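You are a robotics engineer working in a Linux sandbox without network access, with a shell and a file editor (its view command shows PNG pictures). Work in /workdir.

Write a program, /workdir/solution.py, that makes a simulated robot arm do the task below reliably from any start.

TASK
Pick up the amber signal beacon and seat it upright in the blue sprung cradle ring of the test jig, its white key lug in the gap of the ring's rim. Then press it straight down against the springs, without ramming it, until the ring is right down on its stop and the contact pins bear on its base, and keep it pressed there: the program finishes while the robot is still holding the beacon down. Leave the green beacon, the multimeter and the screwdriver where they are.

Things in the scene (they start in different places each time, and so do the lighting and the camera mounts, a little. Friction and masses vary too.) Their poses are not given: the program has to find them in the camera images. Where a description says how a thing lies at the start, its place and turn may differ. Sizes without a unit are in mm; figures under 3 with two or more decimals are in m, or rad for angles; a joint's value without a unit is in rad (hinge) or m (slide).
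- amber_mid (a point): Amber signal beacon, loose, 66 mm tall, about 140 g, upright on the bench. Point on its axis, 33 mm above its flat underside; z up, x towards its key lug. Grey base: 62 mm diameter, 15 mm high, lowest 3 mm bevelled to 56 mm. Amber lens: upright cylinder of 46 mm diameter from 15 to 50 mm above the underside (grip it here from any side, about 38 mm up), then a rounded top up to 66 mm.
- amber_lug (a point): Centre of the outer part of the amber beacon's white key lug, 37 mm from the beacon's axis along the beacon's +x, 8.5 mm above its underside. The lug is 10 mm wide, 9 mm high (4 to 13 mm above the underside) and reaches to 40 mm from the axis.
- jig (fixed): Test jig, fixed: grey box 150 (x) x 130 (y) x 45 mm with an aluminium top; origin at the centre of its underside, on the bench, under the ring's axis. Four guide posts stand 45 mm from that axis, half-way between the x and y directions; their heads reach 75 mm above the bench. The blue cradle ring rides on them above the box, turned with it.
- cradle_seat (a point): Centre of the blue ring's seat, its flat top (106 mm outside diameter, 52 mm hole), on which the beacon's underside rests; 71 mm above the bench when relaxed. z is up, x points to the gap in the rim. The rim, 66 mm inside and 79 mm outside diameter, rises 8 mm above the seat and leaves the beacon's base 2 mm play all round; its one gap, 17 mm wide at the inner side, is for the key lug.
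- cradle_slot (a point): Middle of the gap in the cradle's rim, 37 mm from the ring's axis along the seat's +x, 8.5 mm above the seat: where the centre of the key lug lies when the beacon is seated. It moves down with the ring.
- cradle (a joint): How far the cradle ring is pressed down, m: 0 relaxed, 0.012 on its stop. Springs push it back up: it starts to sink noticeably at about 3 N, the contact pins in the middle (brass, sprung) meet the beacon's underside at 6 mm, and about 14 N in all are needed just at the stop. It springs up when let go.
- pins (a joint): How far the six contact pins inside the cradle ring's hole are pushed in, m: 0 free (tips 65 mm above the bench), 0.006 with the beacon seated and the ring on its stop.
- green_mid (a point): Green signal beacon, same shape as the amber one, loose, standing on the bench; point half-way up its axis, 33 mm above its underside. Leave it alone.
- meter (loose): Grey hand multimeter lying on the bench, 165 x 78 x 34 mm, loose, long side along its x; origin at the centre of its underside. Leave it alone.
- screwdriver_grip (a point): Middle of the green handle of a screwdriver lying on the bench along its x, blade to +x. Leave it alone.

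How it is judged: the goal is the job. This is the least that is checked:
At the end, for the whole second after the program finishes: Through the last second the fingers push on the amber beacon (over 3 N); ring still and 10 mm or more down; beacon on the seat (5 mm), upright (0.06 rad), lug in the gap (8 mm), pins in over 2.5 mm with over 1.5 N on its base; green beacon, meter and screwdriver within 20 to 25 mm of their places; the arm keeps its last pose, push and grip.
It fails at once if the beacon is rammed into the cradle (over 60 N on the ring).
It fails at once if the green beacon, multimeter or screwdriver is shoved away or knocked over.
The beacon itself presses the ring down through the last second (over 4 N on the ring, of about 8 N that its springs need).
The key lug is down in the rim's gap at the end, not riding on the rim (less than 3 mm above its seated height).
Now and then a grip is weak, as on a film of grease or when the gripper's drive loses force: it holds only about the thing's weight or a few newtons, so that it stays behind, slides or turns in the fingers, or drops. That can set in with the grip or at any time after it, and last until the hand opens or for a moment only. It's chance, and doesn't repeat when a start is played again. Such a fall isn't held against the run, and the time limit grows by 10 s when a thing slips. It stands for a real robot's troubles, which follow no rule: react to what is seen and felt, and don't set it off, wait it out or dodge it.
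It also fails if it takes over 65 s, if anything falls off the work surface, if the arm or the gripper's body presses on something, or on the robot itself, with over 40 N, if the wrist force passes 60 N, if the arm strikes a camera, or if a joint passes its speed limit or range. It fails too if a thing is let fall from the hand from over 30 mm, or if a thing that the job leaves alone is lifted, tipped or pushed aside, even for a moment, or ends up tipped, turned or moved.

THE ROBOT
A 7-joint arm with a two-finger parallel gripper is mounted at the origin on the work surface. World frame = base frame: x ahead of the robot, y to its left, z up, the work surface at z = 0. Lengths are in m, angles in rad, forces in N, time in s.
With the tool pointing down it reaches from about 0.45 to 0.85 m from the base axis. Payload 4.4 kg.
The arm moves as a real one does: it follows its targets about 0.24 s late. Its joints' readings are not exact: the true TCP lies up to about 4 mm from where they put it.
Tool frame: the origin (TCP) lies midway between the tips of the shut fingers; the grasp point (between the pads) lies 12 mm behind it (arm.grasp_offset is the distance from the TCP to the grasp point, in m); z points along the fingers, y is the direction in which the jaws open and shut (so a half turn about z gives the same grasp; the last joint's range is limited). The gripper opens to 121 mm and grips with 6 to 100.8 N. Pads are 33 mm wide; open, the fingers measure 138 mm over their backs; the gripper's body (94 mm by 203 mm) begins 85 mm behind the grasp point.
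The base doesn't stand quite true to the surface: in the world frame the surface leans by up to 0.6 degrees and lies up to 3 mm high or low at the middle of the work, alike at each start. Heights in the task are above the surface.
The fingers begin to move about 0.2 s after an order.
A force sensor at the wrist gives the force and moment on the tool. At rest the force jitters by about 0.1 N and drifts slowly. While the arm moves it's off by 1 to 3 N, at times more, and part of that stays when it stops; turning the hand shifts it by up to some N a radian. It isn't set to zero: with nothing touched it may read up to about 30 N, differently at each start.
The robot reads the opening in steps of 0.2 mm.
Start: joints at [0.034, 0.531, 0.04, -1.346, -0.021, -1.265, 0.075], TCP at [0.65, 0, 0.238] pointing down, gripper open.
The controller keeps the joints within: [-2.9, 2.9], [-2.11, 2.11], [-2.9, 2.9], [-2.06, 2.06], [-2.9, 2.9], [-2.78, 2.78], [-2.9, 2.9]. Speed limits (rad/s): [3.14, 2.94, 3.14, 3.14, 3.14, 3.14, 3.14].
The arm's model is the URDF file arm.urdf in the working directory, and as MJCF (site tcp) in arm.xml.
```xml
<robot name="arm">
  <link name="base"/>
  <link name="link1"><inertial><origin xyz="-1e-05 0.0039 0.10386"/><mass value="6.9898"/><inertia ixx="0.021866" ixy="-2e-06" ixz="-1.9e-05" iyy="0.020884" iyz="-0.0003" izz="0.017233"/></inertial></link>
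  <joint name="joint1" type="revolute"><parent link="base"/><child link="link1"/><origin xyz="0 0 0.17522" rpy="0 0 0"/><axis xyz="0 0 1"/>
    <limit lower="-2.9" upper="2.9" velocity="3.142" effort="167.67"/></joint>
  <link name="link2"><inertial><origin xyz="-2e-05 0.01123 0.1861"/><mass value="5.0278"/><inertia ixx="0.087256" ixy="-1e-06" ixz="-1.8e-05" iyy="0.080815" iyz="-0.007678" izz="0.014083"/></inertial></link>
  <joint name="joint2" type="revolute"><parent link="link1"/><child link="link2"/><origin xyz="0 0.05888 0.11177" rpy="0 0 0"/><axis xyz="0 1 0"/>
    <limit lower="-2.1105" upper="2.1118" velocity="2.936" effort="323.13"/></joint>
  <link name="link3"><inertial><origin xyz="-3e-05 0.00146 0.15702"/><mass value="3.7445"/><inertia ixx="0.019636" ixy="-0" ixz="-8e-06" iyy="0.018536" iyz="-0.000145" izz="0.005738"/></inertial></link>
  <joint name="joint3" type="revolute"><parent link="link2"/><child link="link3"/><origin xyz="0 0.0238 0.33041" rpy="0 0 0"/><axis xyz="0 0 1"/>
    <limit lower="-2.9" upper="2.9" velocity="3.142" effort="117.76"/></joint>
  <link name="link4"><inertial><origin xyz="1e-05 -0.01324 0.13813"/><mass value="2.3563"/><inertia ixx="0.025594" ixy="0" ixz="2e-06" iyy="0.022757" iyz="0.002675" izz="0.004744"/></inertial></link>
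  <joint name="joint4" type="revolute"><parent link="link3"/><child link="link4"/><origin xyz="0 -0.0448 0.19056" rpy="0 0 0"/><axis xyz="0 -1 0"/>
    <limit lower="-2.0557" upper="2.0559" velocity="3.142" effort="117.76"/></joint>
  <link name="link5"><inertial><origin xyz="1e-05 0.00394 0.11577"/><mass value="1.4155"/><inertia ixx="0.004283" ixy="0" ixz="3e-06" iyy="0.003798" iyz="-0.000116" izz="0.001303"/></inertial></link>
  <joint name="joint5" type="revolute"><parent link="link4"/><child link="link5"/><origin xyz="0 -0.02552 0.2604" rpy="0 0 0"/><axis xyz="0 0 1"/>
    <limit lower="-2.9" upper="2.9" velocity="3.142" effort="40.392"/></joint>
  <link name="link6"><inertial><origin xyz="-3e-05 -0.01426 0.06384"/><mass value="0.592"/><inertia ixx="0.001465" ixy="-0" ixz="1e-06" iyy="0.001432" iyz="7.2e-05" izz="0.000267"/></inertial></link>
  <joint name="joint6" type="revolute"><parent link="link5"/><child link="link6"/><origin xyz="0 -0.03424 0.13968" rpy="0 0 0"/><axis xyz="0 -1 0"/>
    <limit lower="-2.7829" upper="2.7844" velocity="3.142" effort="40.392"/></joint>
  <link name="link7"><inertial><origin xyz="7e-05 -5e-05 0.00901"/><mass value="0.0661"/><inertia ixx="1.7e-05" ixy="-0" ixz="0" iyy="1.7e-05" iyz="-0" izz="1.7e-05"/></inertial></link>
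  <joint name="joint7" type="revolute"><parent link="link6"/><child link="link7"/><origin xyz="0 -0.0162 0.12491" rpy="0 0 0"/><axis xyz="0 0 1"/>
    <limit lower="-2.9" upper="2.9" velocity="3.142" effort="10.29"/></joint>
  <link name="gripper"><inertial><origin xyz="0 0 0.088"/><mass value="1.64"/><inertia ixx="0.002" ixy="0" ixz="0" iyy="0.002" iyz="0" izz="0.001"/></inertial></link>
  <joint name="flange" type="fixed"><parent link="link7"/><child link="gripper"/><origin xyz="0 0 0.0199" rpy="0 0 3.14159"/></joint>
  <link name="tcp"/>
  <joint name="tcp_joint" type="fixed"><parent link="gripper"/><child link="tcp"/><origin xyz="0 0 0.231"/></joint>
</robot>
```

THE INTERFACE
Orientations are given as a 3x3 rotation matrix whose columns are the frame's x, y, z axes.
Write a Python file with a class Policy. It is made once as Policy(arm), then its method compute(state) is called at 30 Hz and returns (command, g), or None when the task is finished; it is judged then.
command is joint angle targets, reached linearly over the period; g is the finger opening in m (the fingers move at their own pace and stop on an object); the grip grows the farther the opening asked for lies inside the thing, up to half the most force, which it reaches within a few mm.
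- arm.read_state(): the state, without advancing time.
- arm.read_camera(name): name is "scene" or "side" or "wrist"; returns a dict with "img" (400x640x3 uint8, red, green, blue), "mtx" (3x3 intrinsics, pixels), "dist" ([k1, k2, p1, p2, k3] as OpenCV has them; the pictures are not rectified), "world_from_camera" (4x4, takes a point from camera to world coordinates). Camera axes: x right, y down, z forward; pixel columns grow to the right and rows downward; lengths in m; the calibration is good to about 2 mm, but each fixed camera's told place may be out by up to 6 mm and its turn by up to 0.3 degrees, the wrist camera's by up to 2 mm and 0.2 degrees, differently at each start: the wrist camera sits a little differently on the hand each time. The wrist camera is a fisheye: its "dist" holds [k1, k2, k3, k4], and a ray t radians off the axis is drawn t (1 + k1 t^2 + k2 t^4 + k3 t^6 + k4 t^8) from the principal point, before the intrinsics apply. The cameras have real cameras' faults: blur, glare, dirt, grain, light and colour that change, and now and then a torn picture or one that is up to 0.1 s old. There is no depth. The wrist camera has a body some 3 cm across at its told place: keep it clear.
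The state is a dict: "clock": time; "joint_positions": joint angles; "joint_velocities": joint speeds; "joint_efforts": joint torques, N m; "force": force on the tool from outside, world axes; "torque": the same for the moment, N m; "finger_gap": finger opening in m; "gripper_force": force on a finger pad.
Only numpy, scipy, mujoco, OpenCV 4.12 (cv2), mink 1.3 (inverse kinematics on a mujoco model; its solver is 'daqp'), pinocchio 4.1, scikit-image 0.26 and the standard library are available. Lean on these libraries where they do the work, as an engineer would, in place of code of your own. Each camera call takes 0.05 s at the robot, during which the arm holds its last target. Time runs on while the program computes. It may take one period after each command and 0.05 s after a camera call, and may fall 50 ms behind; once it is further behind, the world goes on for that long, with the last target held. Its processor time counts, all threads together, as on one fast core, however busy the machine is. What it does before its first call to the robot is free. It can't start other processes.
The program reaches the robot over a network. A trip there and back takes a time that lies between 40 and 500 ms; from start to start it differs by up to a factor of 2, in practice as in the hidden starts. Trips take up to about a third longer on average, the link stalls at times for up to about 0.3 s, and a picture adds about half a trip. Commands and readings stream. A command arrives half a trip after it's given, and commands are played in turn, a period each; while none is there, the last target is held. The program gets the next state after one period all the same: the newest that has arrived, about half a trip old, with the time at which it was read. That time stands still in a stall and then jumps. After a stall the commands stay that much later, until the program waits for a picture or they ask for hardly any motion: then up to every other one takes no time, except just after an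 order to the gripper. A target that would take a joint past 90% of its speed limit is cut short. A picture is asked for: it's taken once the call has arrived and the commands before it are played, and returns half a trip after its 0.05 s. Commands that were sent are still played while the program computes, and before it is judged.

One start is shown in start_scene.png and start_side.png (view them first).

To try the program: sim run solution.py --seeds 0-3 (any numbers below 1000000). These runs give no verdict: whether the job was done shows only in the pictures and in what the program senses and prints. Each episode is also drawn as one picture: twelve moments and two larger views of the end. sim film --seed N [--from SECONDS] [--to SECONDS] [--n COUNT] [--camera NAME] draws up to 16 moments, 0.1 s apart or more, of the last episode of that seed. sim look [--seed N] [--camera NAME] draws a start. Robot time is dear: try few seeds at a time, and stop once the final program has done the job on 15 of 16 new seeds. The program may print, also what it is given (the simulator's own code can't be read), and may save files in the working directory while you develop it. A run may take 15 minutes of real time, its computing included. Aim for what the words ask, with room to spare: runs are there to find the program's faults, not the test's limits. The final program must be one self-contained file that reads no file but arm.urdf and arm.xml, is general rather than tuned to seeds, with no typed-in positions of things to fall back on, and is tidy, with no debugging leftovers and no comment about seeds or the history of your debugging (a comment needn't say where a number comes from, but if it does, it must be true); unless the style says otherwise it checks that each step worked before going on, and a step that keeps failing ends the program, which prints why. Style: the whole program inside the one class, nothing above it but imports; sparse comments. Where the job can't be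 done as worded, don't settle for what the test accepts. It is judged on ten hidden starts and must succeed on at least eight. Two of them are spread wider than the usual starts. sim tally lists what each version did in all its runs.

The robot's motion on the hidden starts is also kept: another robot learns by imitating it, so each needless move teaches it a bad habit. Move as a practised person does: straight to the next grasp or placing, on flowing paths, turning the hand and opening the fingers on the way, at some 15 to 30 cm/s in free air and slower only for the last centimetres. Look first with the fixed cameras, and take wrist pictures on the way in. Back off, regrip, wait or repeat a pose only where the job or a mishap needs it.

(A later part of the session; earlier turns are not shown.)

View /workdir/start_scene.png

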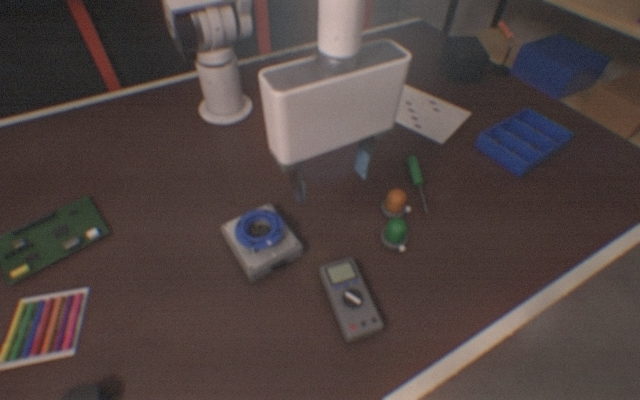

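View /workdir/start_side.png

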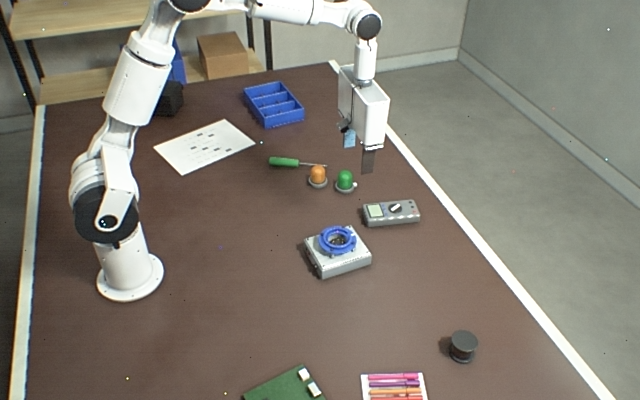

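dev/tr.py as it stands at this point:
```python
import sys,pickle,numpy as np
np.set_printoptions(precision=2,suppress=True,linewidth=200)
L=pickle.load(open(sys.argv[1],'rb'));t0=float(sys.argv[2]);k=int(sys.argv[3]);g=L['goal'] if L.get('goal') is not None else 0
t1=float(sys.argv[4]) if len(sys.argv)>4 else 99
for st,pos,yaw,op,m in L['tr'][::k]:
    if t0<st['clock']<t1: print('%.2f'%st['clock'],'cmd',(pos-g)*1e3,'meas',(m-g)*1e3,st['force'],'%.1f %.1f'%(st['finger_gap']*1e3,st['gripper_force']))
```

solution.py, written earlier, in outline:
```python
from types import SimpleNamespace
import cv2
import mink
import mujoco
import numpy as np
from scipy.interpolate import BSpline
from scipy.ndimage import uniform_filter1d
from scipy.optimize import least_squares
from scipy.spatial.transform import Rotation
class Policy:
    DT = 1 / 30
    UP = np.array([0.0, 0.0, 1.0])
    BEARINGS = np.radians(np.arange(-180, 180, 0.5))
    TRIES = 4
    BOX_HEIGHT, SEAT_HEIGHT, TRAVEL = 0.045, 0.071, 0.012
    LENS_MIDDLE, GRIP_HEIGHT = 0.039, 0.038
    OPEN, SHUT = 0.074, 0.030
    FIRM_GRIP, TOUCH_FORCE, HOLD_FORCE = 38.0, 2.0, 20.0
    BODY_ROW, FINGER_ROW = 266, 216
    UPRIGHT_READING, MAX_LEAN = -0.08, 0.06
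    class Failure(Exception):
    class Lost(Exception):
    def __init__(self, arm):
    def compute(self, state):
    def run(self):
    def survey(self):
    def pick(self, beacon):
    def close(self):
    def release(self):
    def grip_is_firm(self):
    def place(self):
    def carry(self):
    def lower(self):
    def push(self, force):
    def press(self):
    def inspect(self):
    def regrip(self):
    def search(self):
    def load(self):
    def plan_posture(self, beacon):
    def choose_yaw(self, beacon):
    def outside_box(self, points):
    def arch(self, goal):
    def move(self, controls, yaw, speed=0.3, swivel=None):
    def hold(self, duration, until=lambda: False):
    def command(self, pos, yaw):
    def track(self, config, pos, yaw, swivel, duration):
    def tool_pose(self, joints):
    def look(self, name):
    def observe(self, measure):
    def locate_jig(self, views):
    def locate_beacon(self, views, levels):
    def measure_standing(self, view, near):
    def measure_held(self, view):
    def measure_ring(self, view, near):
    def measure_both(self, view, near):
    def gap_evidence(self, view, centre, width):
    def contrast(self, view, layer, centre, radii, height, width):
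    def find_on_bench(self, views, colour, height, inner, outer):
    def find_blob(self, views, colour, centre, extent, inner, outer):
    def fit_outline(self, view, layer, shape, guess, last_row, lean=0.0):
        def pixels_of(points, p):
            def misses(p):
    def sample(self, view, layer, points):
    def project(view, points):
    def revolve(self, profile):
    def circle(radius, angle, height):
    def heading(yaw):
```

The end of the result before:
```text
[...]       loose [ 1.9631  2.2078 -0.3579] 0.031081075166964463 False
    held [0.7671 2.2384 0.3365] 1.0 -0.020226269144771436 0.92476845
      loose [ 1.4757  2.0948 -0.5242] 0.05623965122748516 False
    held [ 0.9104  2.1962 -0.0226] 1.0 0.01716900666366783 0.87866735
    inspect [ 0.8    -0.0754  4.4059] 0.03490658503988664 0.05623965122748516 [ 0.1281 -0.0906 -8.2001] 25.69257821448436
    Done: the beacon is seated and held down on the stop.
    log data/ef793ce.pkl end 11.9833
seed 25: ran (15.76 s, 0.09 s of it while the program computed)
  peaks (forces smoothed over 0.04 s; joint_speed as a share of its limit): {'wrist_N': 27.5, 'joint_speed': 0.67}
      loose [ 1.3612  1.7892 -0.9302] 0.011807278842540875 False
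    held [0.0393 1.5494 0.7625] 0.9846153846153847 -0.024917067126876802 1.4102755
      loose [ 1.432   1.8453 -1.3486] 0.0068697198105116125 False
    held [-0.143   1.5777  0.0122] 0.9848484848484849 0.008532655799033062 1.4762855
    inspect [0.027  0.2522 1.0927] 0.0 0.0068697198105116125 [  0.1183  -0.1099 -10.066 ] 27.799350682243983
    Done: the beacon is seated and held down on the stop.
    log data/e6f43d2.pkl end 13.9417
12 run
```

```bash
cd /workdir; cat > dev/v.py <<'E'
import sys,pickle,cv2,numpy as np
rows=[]
for f in sys.argv[1:]:
    L=pickle.load(open(f'data/e{f}.pkl','rb'));W=[s for s in L['shots'] if s[0]=='wrist'][1:][-4:]
    r=[cv2.resize(w[1]['img'][145:275,250:380,::-1],None,fx=3.8,fy=3.8,interpolation=cv2.INTER_CUBIC) for w in W]
    while len(r)<4:r.append(r[0]*0)
    rows.append(np.hstack(r))
cv2.imwrite('pics/a.png',np.vstack(rows))
E
python dev/v.py e829c5 b7412d c37c01 8e4f7a; python dev/tr.py data/ee829c5.pkl 9.5 3;  python dev/tr.py data/e795e73.pkl 3.5 3 8
```

View /workdir/pics/a.png

```text
9.51 cmd [0.   0.   0.97] meas [-0.14 -0.11 15.48] [ 6.53 -1.67 -0.06] 45.1 50.4
9.62 cmd [0.   0.   0.87] meas [ 0.27  0.25 12.  ] [ 6.5  -1.73 -0.1 ] 45.1 50.4
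9.72 cmd [0.   0.   0.77] meas [0.42 0.54 8.81] [ 6.44 -1.91  0.25] 45.1 50.4
9.81 cmd [0.   0.   0.59] meas [0.46 0.63 5.92] [ 6.14 -1.67  0.17] 45.1 50.4
9.93 cmd [ 0.    0.   -0.91] meas [0.28 0.54 3.05] [ 6.04 -1.51  2.72] 45.1 50.4
10.02 cmd [ 0.    0.   -2.17] meas [0.28 0.51 1.97] [ 6.03 -0.87  3.32] 45.1 50.4
10.12 cmd [ 0.    0.   -2.73] meas [0.27 0.43 1.4 ] [ 6.07 -0.77  3.59] 45.1 50.4
10.22 cmd [ 0.    0.   -2.89] meas [0.31 0.22 1.01] [ 6.25 -0.46  3.9 ] 45.1 50.4
10.32 cmd [ 0.    0.   -3.12] meas [0.32 0.11 0.17] [ 6.33 -0.61  4.52] 45.1 50.4
10.42 cmd [ 0.    0.   -3.53] meas [ 0.28  0.12 -0.96] [ 6.23 -0.04  5.33] 45.1 50.4
10.52 cmd [ 0.    0.   -4.36] meas [ 0.26  0.11 -1.88] [ 6.74 -0.26  5.22] 45.1 50.4
10.61 cmd [ 0.    0.   -4.55] meas [ 0.24  0.03 -2.35] [6.37 0.13 6.32] 45.1 50.4
10.72 cmd [ 0.    0.   -4.65] meas [ 0.21  0.01 -2.69] [6.63 0.31 6.94] 45.1 50.4
10.81 cmd [ 0.    0.   -4.75] meas [ 0.22  0.03 -3.  ] [6.32 0.47 7.23] 45.1 50.4
10.92 cmd [ 0.    0.   -4.88] meas [ 0.22  0.01 -3.53] [6.14 0.57 7.89] 45.1 50.4
11.01 cmd [ 0.    0.   -5.24] meas [ 0.2   0.02 -3.93] [6.22 0.7  8.3 ] 45.1 50.4
11.12 cmd [ 0.    0.   -5.54] meas [ 0.2   0.03 -4.19] [6.18 0.53 8.88] 45.1 50.4
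11.22 cmd [ 0.    0.   -5.72] meas [ 0.23  0.04 -4.34] [5.91 0.63 9.3 ] 45.1 50.4
11.32 cmd [ 0.    0.   -5.86] meas [ 0.21  0.02 -4.48] [5.85 0.46 9.52] 45.1 50.4
11.43 cmd [ 0.    0.   -6.07] meas [ 0.19  0.04 -4.73] [6.05 0.67 9.64] 45.1 50.4
11.52 cmd [ 0.    0.   -6.32] meas [ 0.2   0.03 -4.97] [ 5.99  0.74 10.13] 45.1 50.4
11.62 cmd [ 0.    0.   -6.55] meas [ 0.21  0.02 -5.19] [ 5.92  0.72 10.22] 45.1 50.4
11.70 cmd [ 0.    0.   -6.71] meas [ 0.2   0.03 -5.33] [ 6.    0.74 10.49] 45.1 50.4
11.82 cmd [ 0.    0.   -6.91] meas [ 0.19  0.   -5.55] [ 5.78  1.24 10.84] 45.1 50.4
11.90 cmd [ 0.    0.   -7.08] meas [ 0.22  0.03 -5.69] [ 5.76  1.09 11.03] 45.1 50.4
12.03 cmd [ 0.    0.   -7.31] meas [ 0.21  0.02 -5.97] [ 5.67  1.02 11.28] 45.1 50.4
12.11 cmd [ 0.    0.   -7.49] meas [ 0.2   0.01 -6.13] [ 5.65  1.2  11.39] 45.1 50.4
12.22 cmd [ 0.    0.   -7.69] meas [ 0.19  0.02 -6.33] [ 5.65  1.13 11.61] 45.1 50.4
12.32 cmd [ 0.    0.   -7.86] meas [ 0.18  0.02 -6.51] [ 5.43  1.1  12.12] 45.1 50.4
12.39 cmd [ 0.    0.   -8.01] meas [ 0.2   0.01 -6.62] [ 5.51  1.17 12.15] 45.1 50.4
12.49 cmd [ 0.   0.  -8.2] meas [ 0.2   0.01 -6.82] [ 5.35  1.19 12.48] 45.1 50.4
12.61 cmd [ 0.   0.  -8.4] meas [ 0.21  0.02 -7.03] [ 5.32  1.47 12.79] 45.1 50.4
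12.71 cmd [ 0.    0.   -8.57] meas [ 0.21  0.02 -7.18] [ 5.43  1.24 12.78] 45.1 50.4
12.82 cmd [ 0.    0.   -8.74] meas [ 0.21  0.01 -7.36] [ 5.2   1.38 13.24] 45.1 50.4
12.93 cmd [ 0.    0.   -8.92] meas [ 0.21  0.02 -7.55] [ 5.27  1.39 13.5 ] 45.1 50.4
13.02 cmd [ 0.    0.   -9.08] meas [ 0.19  0.03 -7.71] [ 5.33  1.43 13.52] 45.1 50.4
13.12 cmd [ 0.    0.   -9.25] meas [ 0.21  0.01 -7.88] [ 5.06  1.66 13.96] 45.1 50.4
13.22 cmd [ 0.    0.   -9.41] meas [ 0.2   0.02 -8.04] [ 5.03  1.56 14.01] 45.1 50.4
13.30 cmd [ 0.    0.   -9.56] meas [ 0.21  0.02 -8.17] [ 5.2   1.65 14.33] 45.1 50.4
13.42 cmd [ 0.    0.   -9.67] meas [ 0.19  0.01 -8.24] [ 4.75  2.23 18.41] 45.1 50.4
13.53 cmd [ 0.   0.  -9.7] meas [ 0.19  0.02 -8.28] [ 4.23  2.55 20.95] 45.1 50.4
13.62 cmd [ 0.   0.  -9.7] meas [ 0.18  0.   -8.32] [ 4.04  3.29 23.61] 45.1 50.4
13.72 cmd [ 0.   0.  -9.7] meas [ 0.19  0.04 -8.35] [ 3.64  3.64 25.62] 45.1 50.4
13.82 cmd [ 0.   0.  -9.7] meas [ 0.19  0.01 -8.36] [ 3.48  3.76 27.38] 45.1 50.4
3.58 cmd [-79.26 385.14  -5.36] meas [-92.5  382.37  15.57] [-2.58 -6.6   6.87] 74.1 0.0
3.68 cmd [-75.39 385.74 -24.53] meas [-92.58 382.55  15.29] [-2.84 -6.51  7.29] 74.1 0.0
3.77 cmd [-74.18 385.93 -44.08] meas [-91.9  383.01  13.73] [-3.8  -6.44  7.53] 74.1 0.0
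3.88 cmd [-73.97 385.96 -60.04] meas [-86.45 384.96   6.69] [-3.07 -6.08  7.94] 74.1 0.0
3.98 cmd [-73.96 385.97 -68.73] meas [-81.15 385.99  -6.03] [-3.98 -5.86  6.75] 74.1 0.0
4.08 cmd [-73.96 385.97 -69.38] meas [-76.93 386.98 -22.39] [-2.12 -7.24  6.59] 74.1 0.0
4.18 cmd [-73.96 385.97 -69.38] meas [-75.26 387.   -39.8 ] [-2.29 -5.23  6.13] 74.1 0.0
4.28 cmd [-73.96 385.97 -69.38] meas [-74.82 386.66 -54.34] [-3.21 -6.39  5.12] 74.1 0.0
4.38 cmd [-73.96 385.97 -69.38] meas [-74.73 386.24 -63.19] [-3.06 -6.55  6.27] 74.1 0.0
4.48 cmd [-73.96 385.97 -69.38] meas [-74.32 386.24 -66.65] [-2.43 -5.96  6.49] 74.1 0.0
4.58 cmd [-73.96 385.97 -69.38] meas [-73.82 386.41 -67.63] [-2.73 -6.25  7.17] 68.4 0.0
4.68 cmd [-73.96 385.97 -69.38] meas [-73.64 386.44 -68.09] [-2.51 -6.61  6.97] 53.4 0.0
4.78 cmd [-73.96 385.96 -68.26] meas [-73.69 386.31 -68.32] [-3.84 -6.64 14.65] 45.1 50.4
4.88 cmd [-73.96 385.92 -62.54] meas [-73.68 386.32 -68.32] [-3.96 -6.93 14.95] 45.1 50.4
4.98 cmd [-73.93 385.69 -52.4 ] meas [-73.56 386.44 -68.54] [-2.66 -6.65  7.48] 45.4 10.7
5.07 cmd [-73.85 384.89 -38.28] meas [-73.59 386.4  -68.79] [-2.43 -6.27  7.29] 45.4 7.4
5.18 cmd [-73.63 382.75 -20.74] meas [-74.23 385.73 -68.26] [-2.55 -6.54  5.36] 45.4 7.3
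5.28 cmd [-73.11 377.67  -0.62] meas [-74.94 384.74 -63.9 ] [-2.47 -6.37  5.64] 45.4 7.3
5.38 cmd [-72.02 366.89  20.08] meas [-74.56 384.79 -54.7 ] [-1.84 -7.51  5.76] 45.4 7.3
5.48 cmd [-70.13 348.35  37.53] meas [-73.87 384.49 -41.54] [-2.14 -6.42 10.18] 42.5 7.4
5.58 cmd [-68.51 332.45  46.02] meas [-73.16 382.75 -25.19] [-3.21 -5.24  5.95] 32.0 0.0
5.67 cmd [-68.51 332.45  46.02] meas [-72.68 378.42  -8.48] [-3.02 -5.93  6.41] 30.3 0.0
5.78 cmd [-68.51 332.45  46.02] meas [-71.37 368.38  12.22] [-3.69 -5.5   6.92] 30.0 0.0
5.88 cmd [-68.51 332.45  46.02] meas [-69.16 355.33  28.26] [-3.42 -5.68  8.18] 30.0 0.0
5.98 cmd [-68.51 332.45  46.02] meas [-67.11 342.79  40.14] [-2.97 -7.1   8.36] 31.3 0.0
6.08 cmd [-69.1  333.94  45.16] meas [-67.46 336.79  43.65] [-2.76 -7.01  6.47] 43.9 0.0
7.17 cmd [-76.  351.2  35.2] meas [-68.5  332.43  46.02] [-2.58 -6.48  6.86] 74.1 0.0
7.26 cmd [-85.19 374.22  21.9 ] meas [-68.5  332.42  46.01] [-2.44 -6.65  6.74] 74.1 0.0
7.36 cmd [-89.79 385.73  15.26] meas [-68.51 332.45  46.02] [-2.39 -6.61  7.02] 74.1 0.0
7.47 cmd [-89.79 385.73  15.26] meas [-69.96 336.43  44.19] [-1.55 -8.42  8.27] 74.1 0.0
7.57 cmd [-89.79 385.73  15.26] meas [-74.48 349.57  36.89] [-2.39 -7.33  6.2 ] 74.1 0.0
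7.95 cmd [-86.1  385.72  11.41] meas [-89.78 384.41  16.18] [-2.89 -6.64  6.72] 74.1 0.0
```

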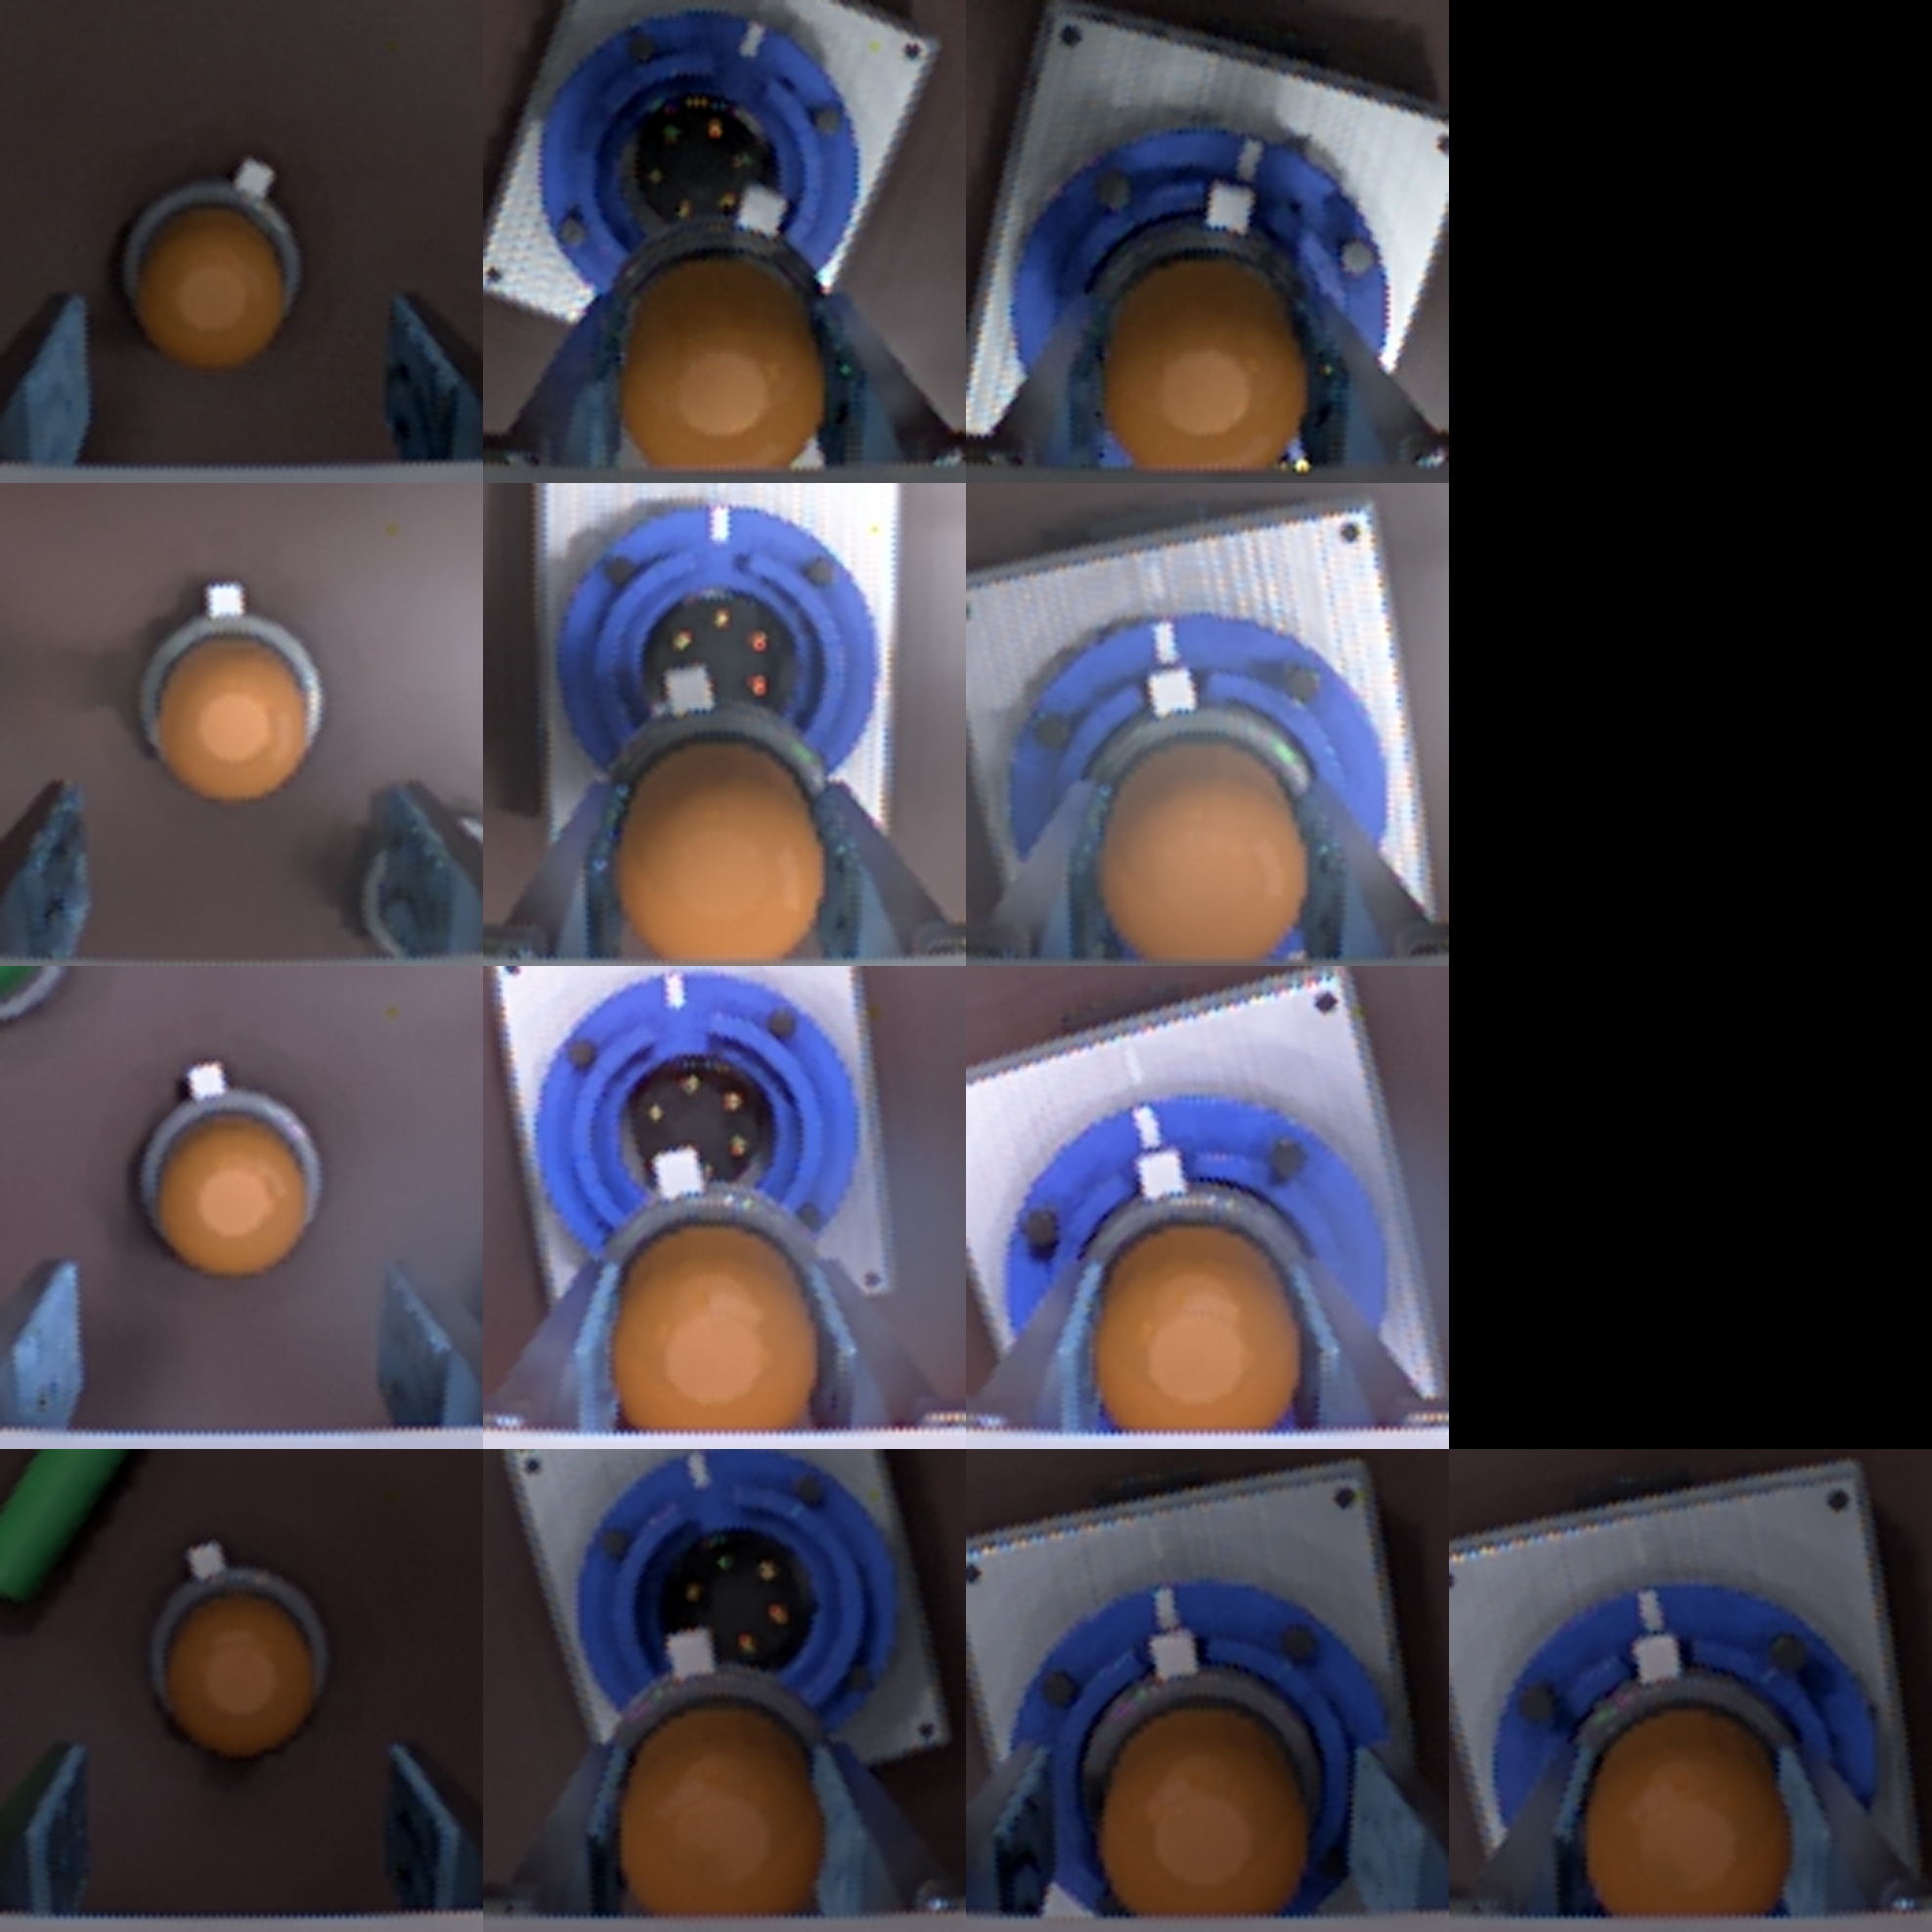

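```bash
cd /workdir; cat > dev/l.py <<'E'
import sys;sys.path.insert(0,'.')
import pickle,glob,numpy as np,time,io,contextlib,cv2
from solution import Policy
class A:
    grasp_offset=.012
    def read_state(s): return st
    def read_camera(s,n): return cur
rows=[]
for f in sys.argv[1:]:
    L=pickle.load(open(f'data/e{f}.pkl','rb'));W=[s for s in L['shots'] if s[0]=='wrist']
    cur,st=W[0][1:3];P=Policy(A());r=[]
    for k in (2,-1):
        _,cur,st,P.yaw=W[k];v=P.look('wrist');P.lug_in_hand=0
        with contextlib.redirect_stdout(io.StringIO()): b=P.measure_held(v)
        im=cv2.resize(cur['img'][175:235,280:350,::-1],None,fx=7,fy=7,interpolation=cv2.INTER_NEAREST)
        for rr,da in((.031,.16),(.031,-.16),(.04,.125),(.04,-.125)):
            q=P.project(v,b.pos+P.circle(rr,b.yaw+da,.013));cv2.circle(im,tuple(np.int32((q+.5-[280,175])*7)),3,(0,0,255),-1)
        r.append(im);print(f,k,b.yaw-v.yaw,v.yaw,P.yaw)
    rows.append(np.hstack(r))
cv2.imwrite('pics/a.png',np.vstack([np.hstack(rows[:2]),np.hstack(rows[2:])]))
E
python dev/l.py e829c5 c37c01 a02a13 b7412d; python dev/tr.py data/ee829c5.pkl 7.5 2 10
```

View /workdir/pics/a.png

```text
e829c5 2 -0.2729818338466943 0.4126081740062406 0.413928007721692
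e829c5 -1 -0.16828412982243732 0.3079104699819837 0.30793419444632164
c37c01 2 0.2825042581882917 -0.5879368772872994 -0.5899023424780921
c37c01 -1 0.22955861250772214 -0.7182508030661344 -0.7188418040811838
a02a13 2 0.2990750103663275 -0.6743207995451084 -0.6773380014971078
a02a13 -1 0.34225123237195926 -0.7000437290307968 -0.7004975628182193
b7412d 2 0.20284218250476954 -0.13302901242499637 -0.13393995856594304
b7412d -1 0.21134628608110406 -0.33351933372070713 -0.33372673453212504
7.52 cmd [-28.37 -16.74  57.48] meas [-18.75  46.5   61.48] [ 6.79 -2.37 -0.02] 45.1 50.4
7.58 cmd [-28.61 -18.62  57.39] meas [-20.54  35.69  60.95] [ 7.74 -2.88 -0.85] 45.1 50.4
7.62 cmd [-28.65 -18.86  57.38] meas [-21.96  28.59  60.54] [ 7.23 -2.54 -1.59] 45.1 50.4
7.71 cmd [-28.65 -18.86  57.38] meas [-24.3   14.16  60.17] [ 6.55 -1.56 -0.17] 45.1 50.4
7.78 cmd [-28.65 -18.86  57.38] meas [-25.61   3.99  60.02] [ 6.06 -1.24  0.31] 45.1 50.4
7.83 cmd [-28.65 -18.86  57.38] meas [-26.39  -1.72  59.79] [ 6.71 -1.2  -0.  ] 45.1 50.4
7.90 cmd [-28.65 -18.86  57.38] meas [-27.23  -7.98  59.49] [ 5.84 -1.73  0.13] 45.1 50.4
7.98 cmd [-28.65 -18.86  57.38] meas [-28.01 -13.51  59.19] [ 6.37 -1.9   0.29] 45.1 50.4
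8.04 cmd [-28.2  -18.56  57.08] meas [-28.35 -15.84  58.98] [ 6.33 -1.52  0.16] 45.1 50.4
8.48 cmd [-25.03 -16.48  54.82] meas [-28.55 -18.5   57.53] [ 6.46 -1.65  0.15] 45.1 50.6
8.54 cmd [-19.71 -12.97  50.67] meas [-28.6  -18.57  57.46] [ 6.26 -1.78 -0.29] 45.1 50.4
8.60 cmd [-13.37  -8.8   44.91] meas [-28.62 -18.65  57.43] [ 6.32 -1.53 -0.12] 45.1 50.4
8.68 cmd [-7.28 -4.79 37.85] meas [-28.68 -18.71  57.4 ] [ 6.41 -1.64 -0.15] 45.1 50.4
8.74 cmd [-2.7  -1.78 30.08] meas [-28.59 -18.69  57.37] [ 6.15 -1.52 -0.05] 45.1 50.4
8.82 cmd [-0.46 -0.3  22.99] meas [-28.19 -18.36  56.89] [ 5.21 -2.19  0.28] 45.1 50.4
8.88 cmd [-0.01 -0.01 18.61] meas [-26.2  -17.21  55.44] [ 5.15 -1.77  1.  ] 45.1 50.4
8.95 cmd [ 0.  0. 17.] meas [-22.53 -15.21  52.79] [ 5.15 -1.91  0.61] 45.1 50.4
8.99 cmd [ 0.  0. 15.] meas [-19.71 -13.5   50.38] [ 5.35 -1.76  0.77] 45.1 50.4
9.08 cmd [ 0.  0. 13.] meas [-12.88  -8.96  43.24] [ 6.94 -1.01  0.03] 45.1 50.4
9.14 cmd [ 0.  0. 11.] meas [-8.92 -6.1  37.8 ] [ 6.55 -1.59 -0.62] 45.1 50.4
9.22 cmd [0. 0. 9.] meas [-4.57 -3.44 30.9 ] [ 7.63 -0.32 -0.61] 45.1 50.4
9.28 cmd [0. 0. 7.] meas [-2.35 -1.94 25.7 ] [ 7.38 -1.04 -0.76] 45.1 50.4
9.36 cmd [0. 0. 5.] meas [-1.27 -0.87 21.27] [ 6.87 -1.45 -0.21] 45.1 50.4
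9.42 cmd [0. 0. 3.] meas [-0.74 -0.44 18.72] [ 6.5  -1.49  0.08] 45.1 50.4
9.48 cmd [0. 0. 1.] meas [-0.29 -0.2  16.32] [ 6.63 -1.6  -0.26] 45.1 50.4
9.54 cmd [0.   0.   0.93] meas [ 0.02 -0.   14.4 ] [ 6.89 -2.3   0.15] 45.1 50.4
9.62 cmd [0.   0.   0.87] meas [ 0.27  0.25 12.  ] [ 6.5  -1.73 -0.1 ] 45.1 50.4
9.69 cmd [0.  0.  0.8] meas [0.39 0.47 9.61] [ 6.48 -1.89  0.17] 45.1 50.4
9.76 cmd [0.   0.   0.73] meas [0.46 0.61 7.49] [ 6.28 -1.65  0.27] 45.1 50.4
9.81 cmd [0.   0.   0.59] meas [0.46 0.63 5.92] [ 6.14 -1.67  0.17] 45.1 50.4
9.88 cmd [ 0.    0.   -0.41] meas [0.33 0.56 3.86] [ 5.91 -2.03  2.33] 45.1 50.4
9.95 cmd [ 0.    0.   -1.41] meas [0.28 0.54 2.67] [ 6.23 -1.2   2.83] 45.1 50.4
```

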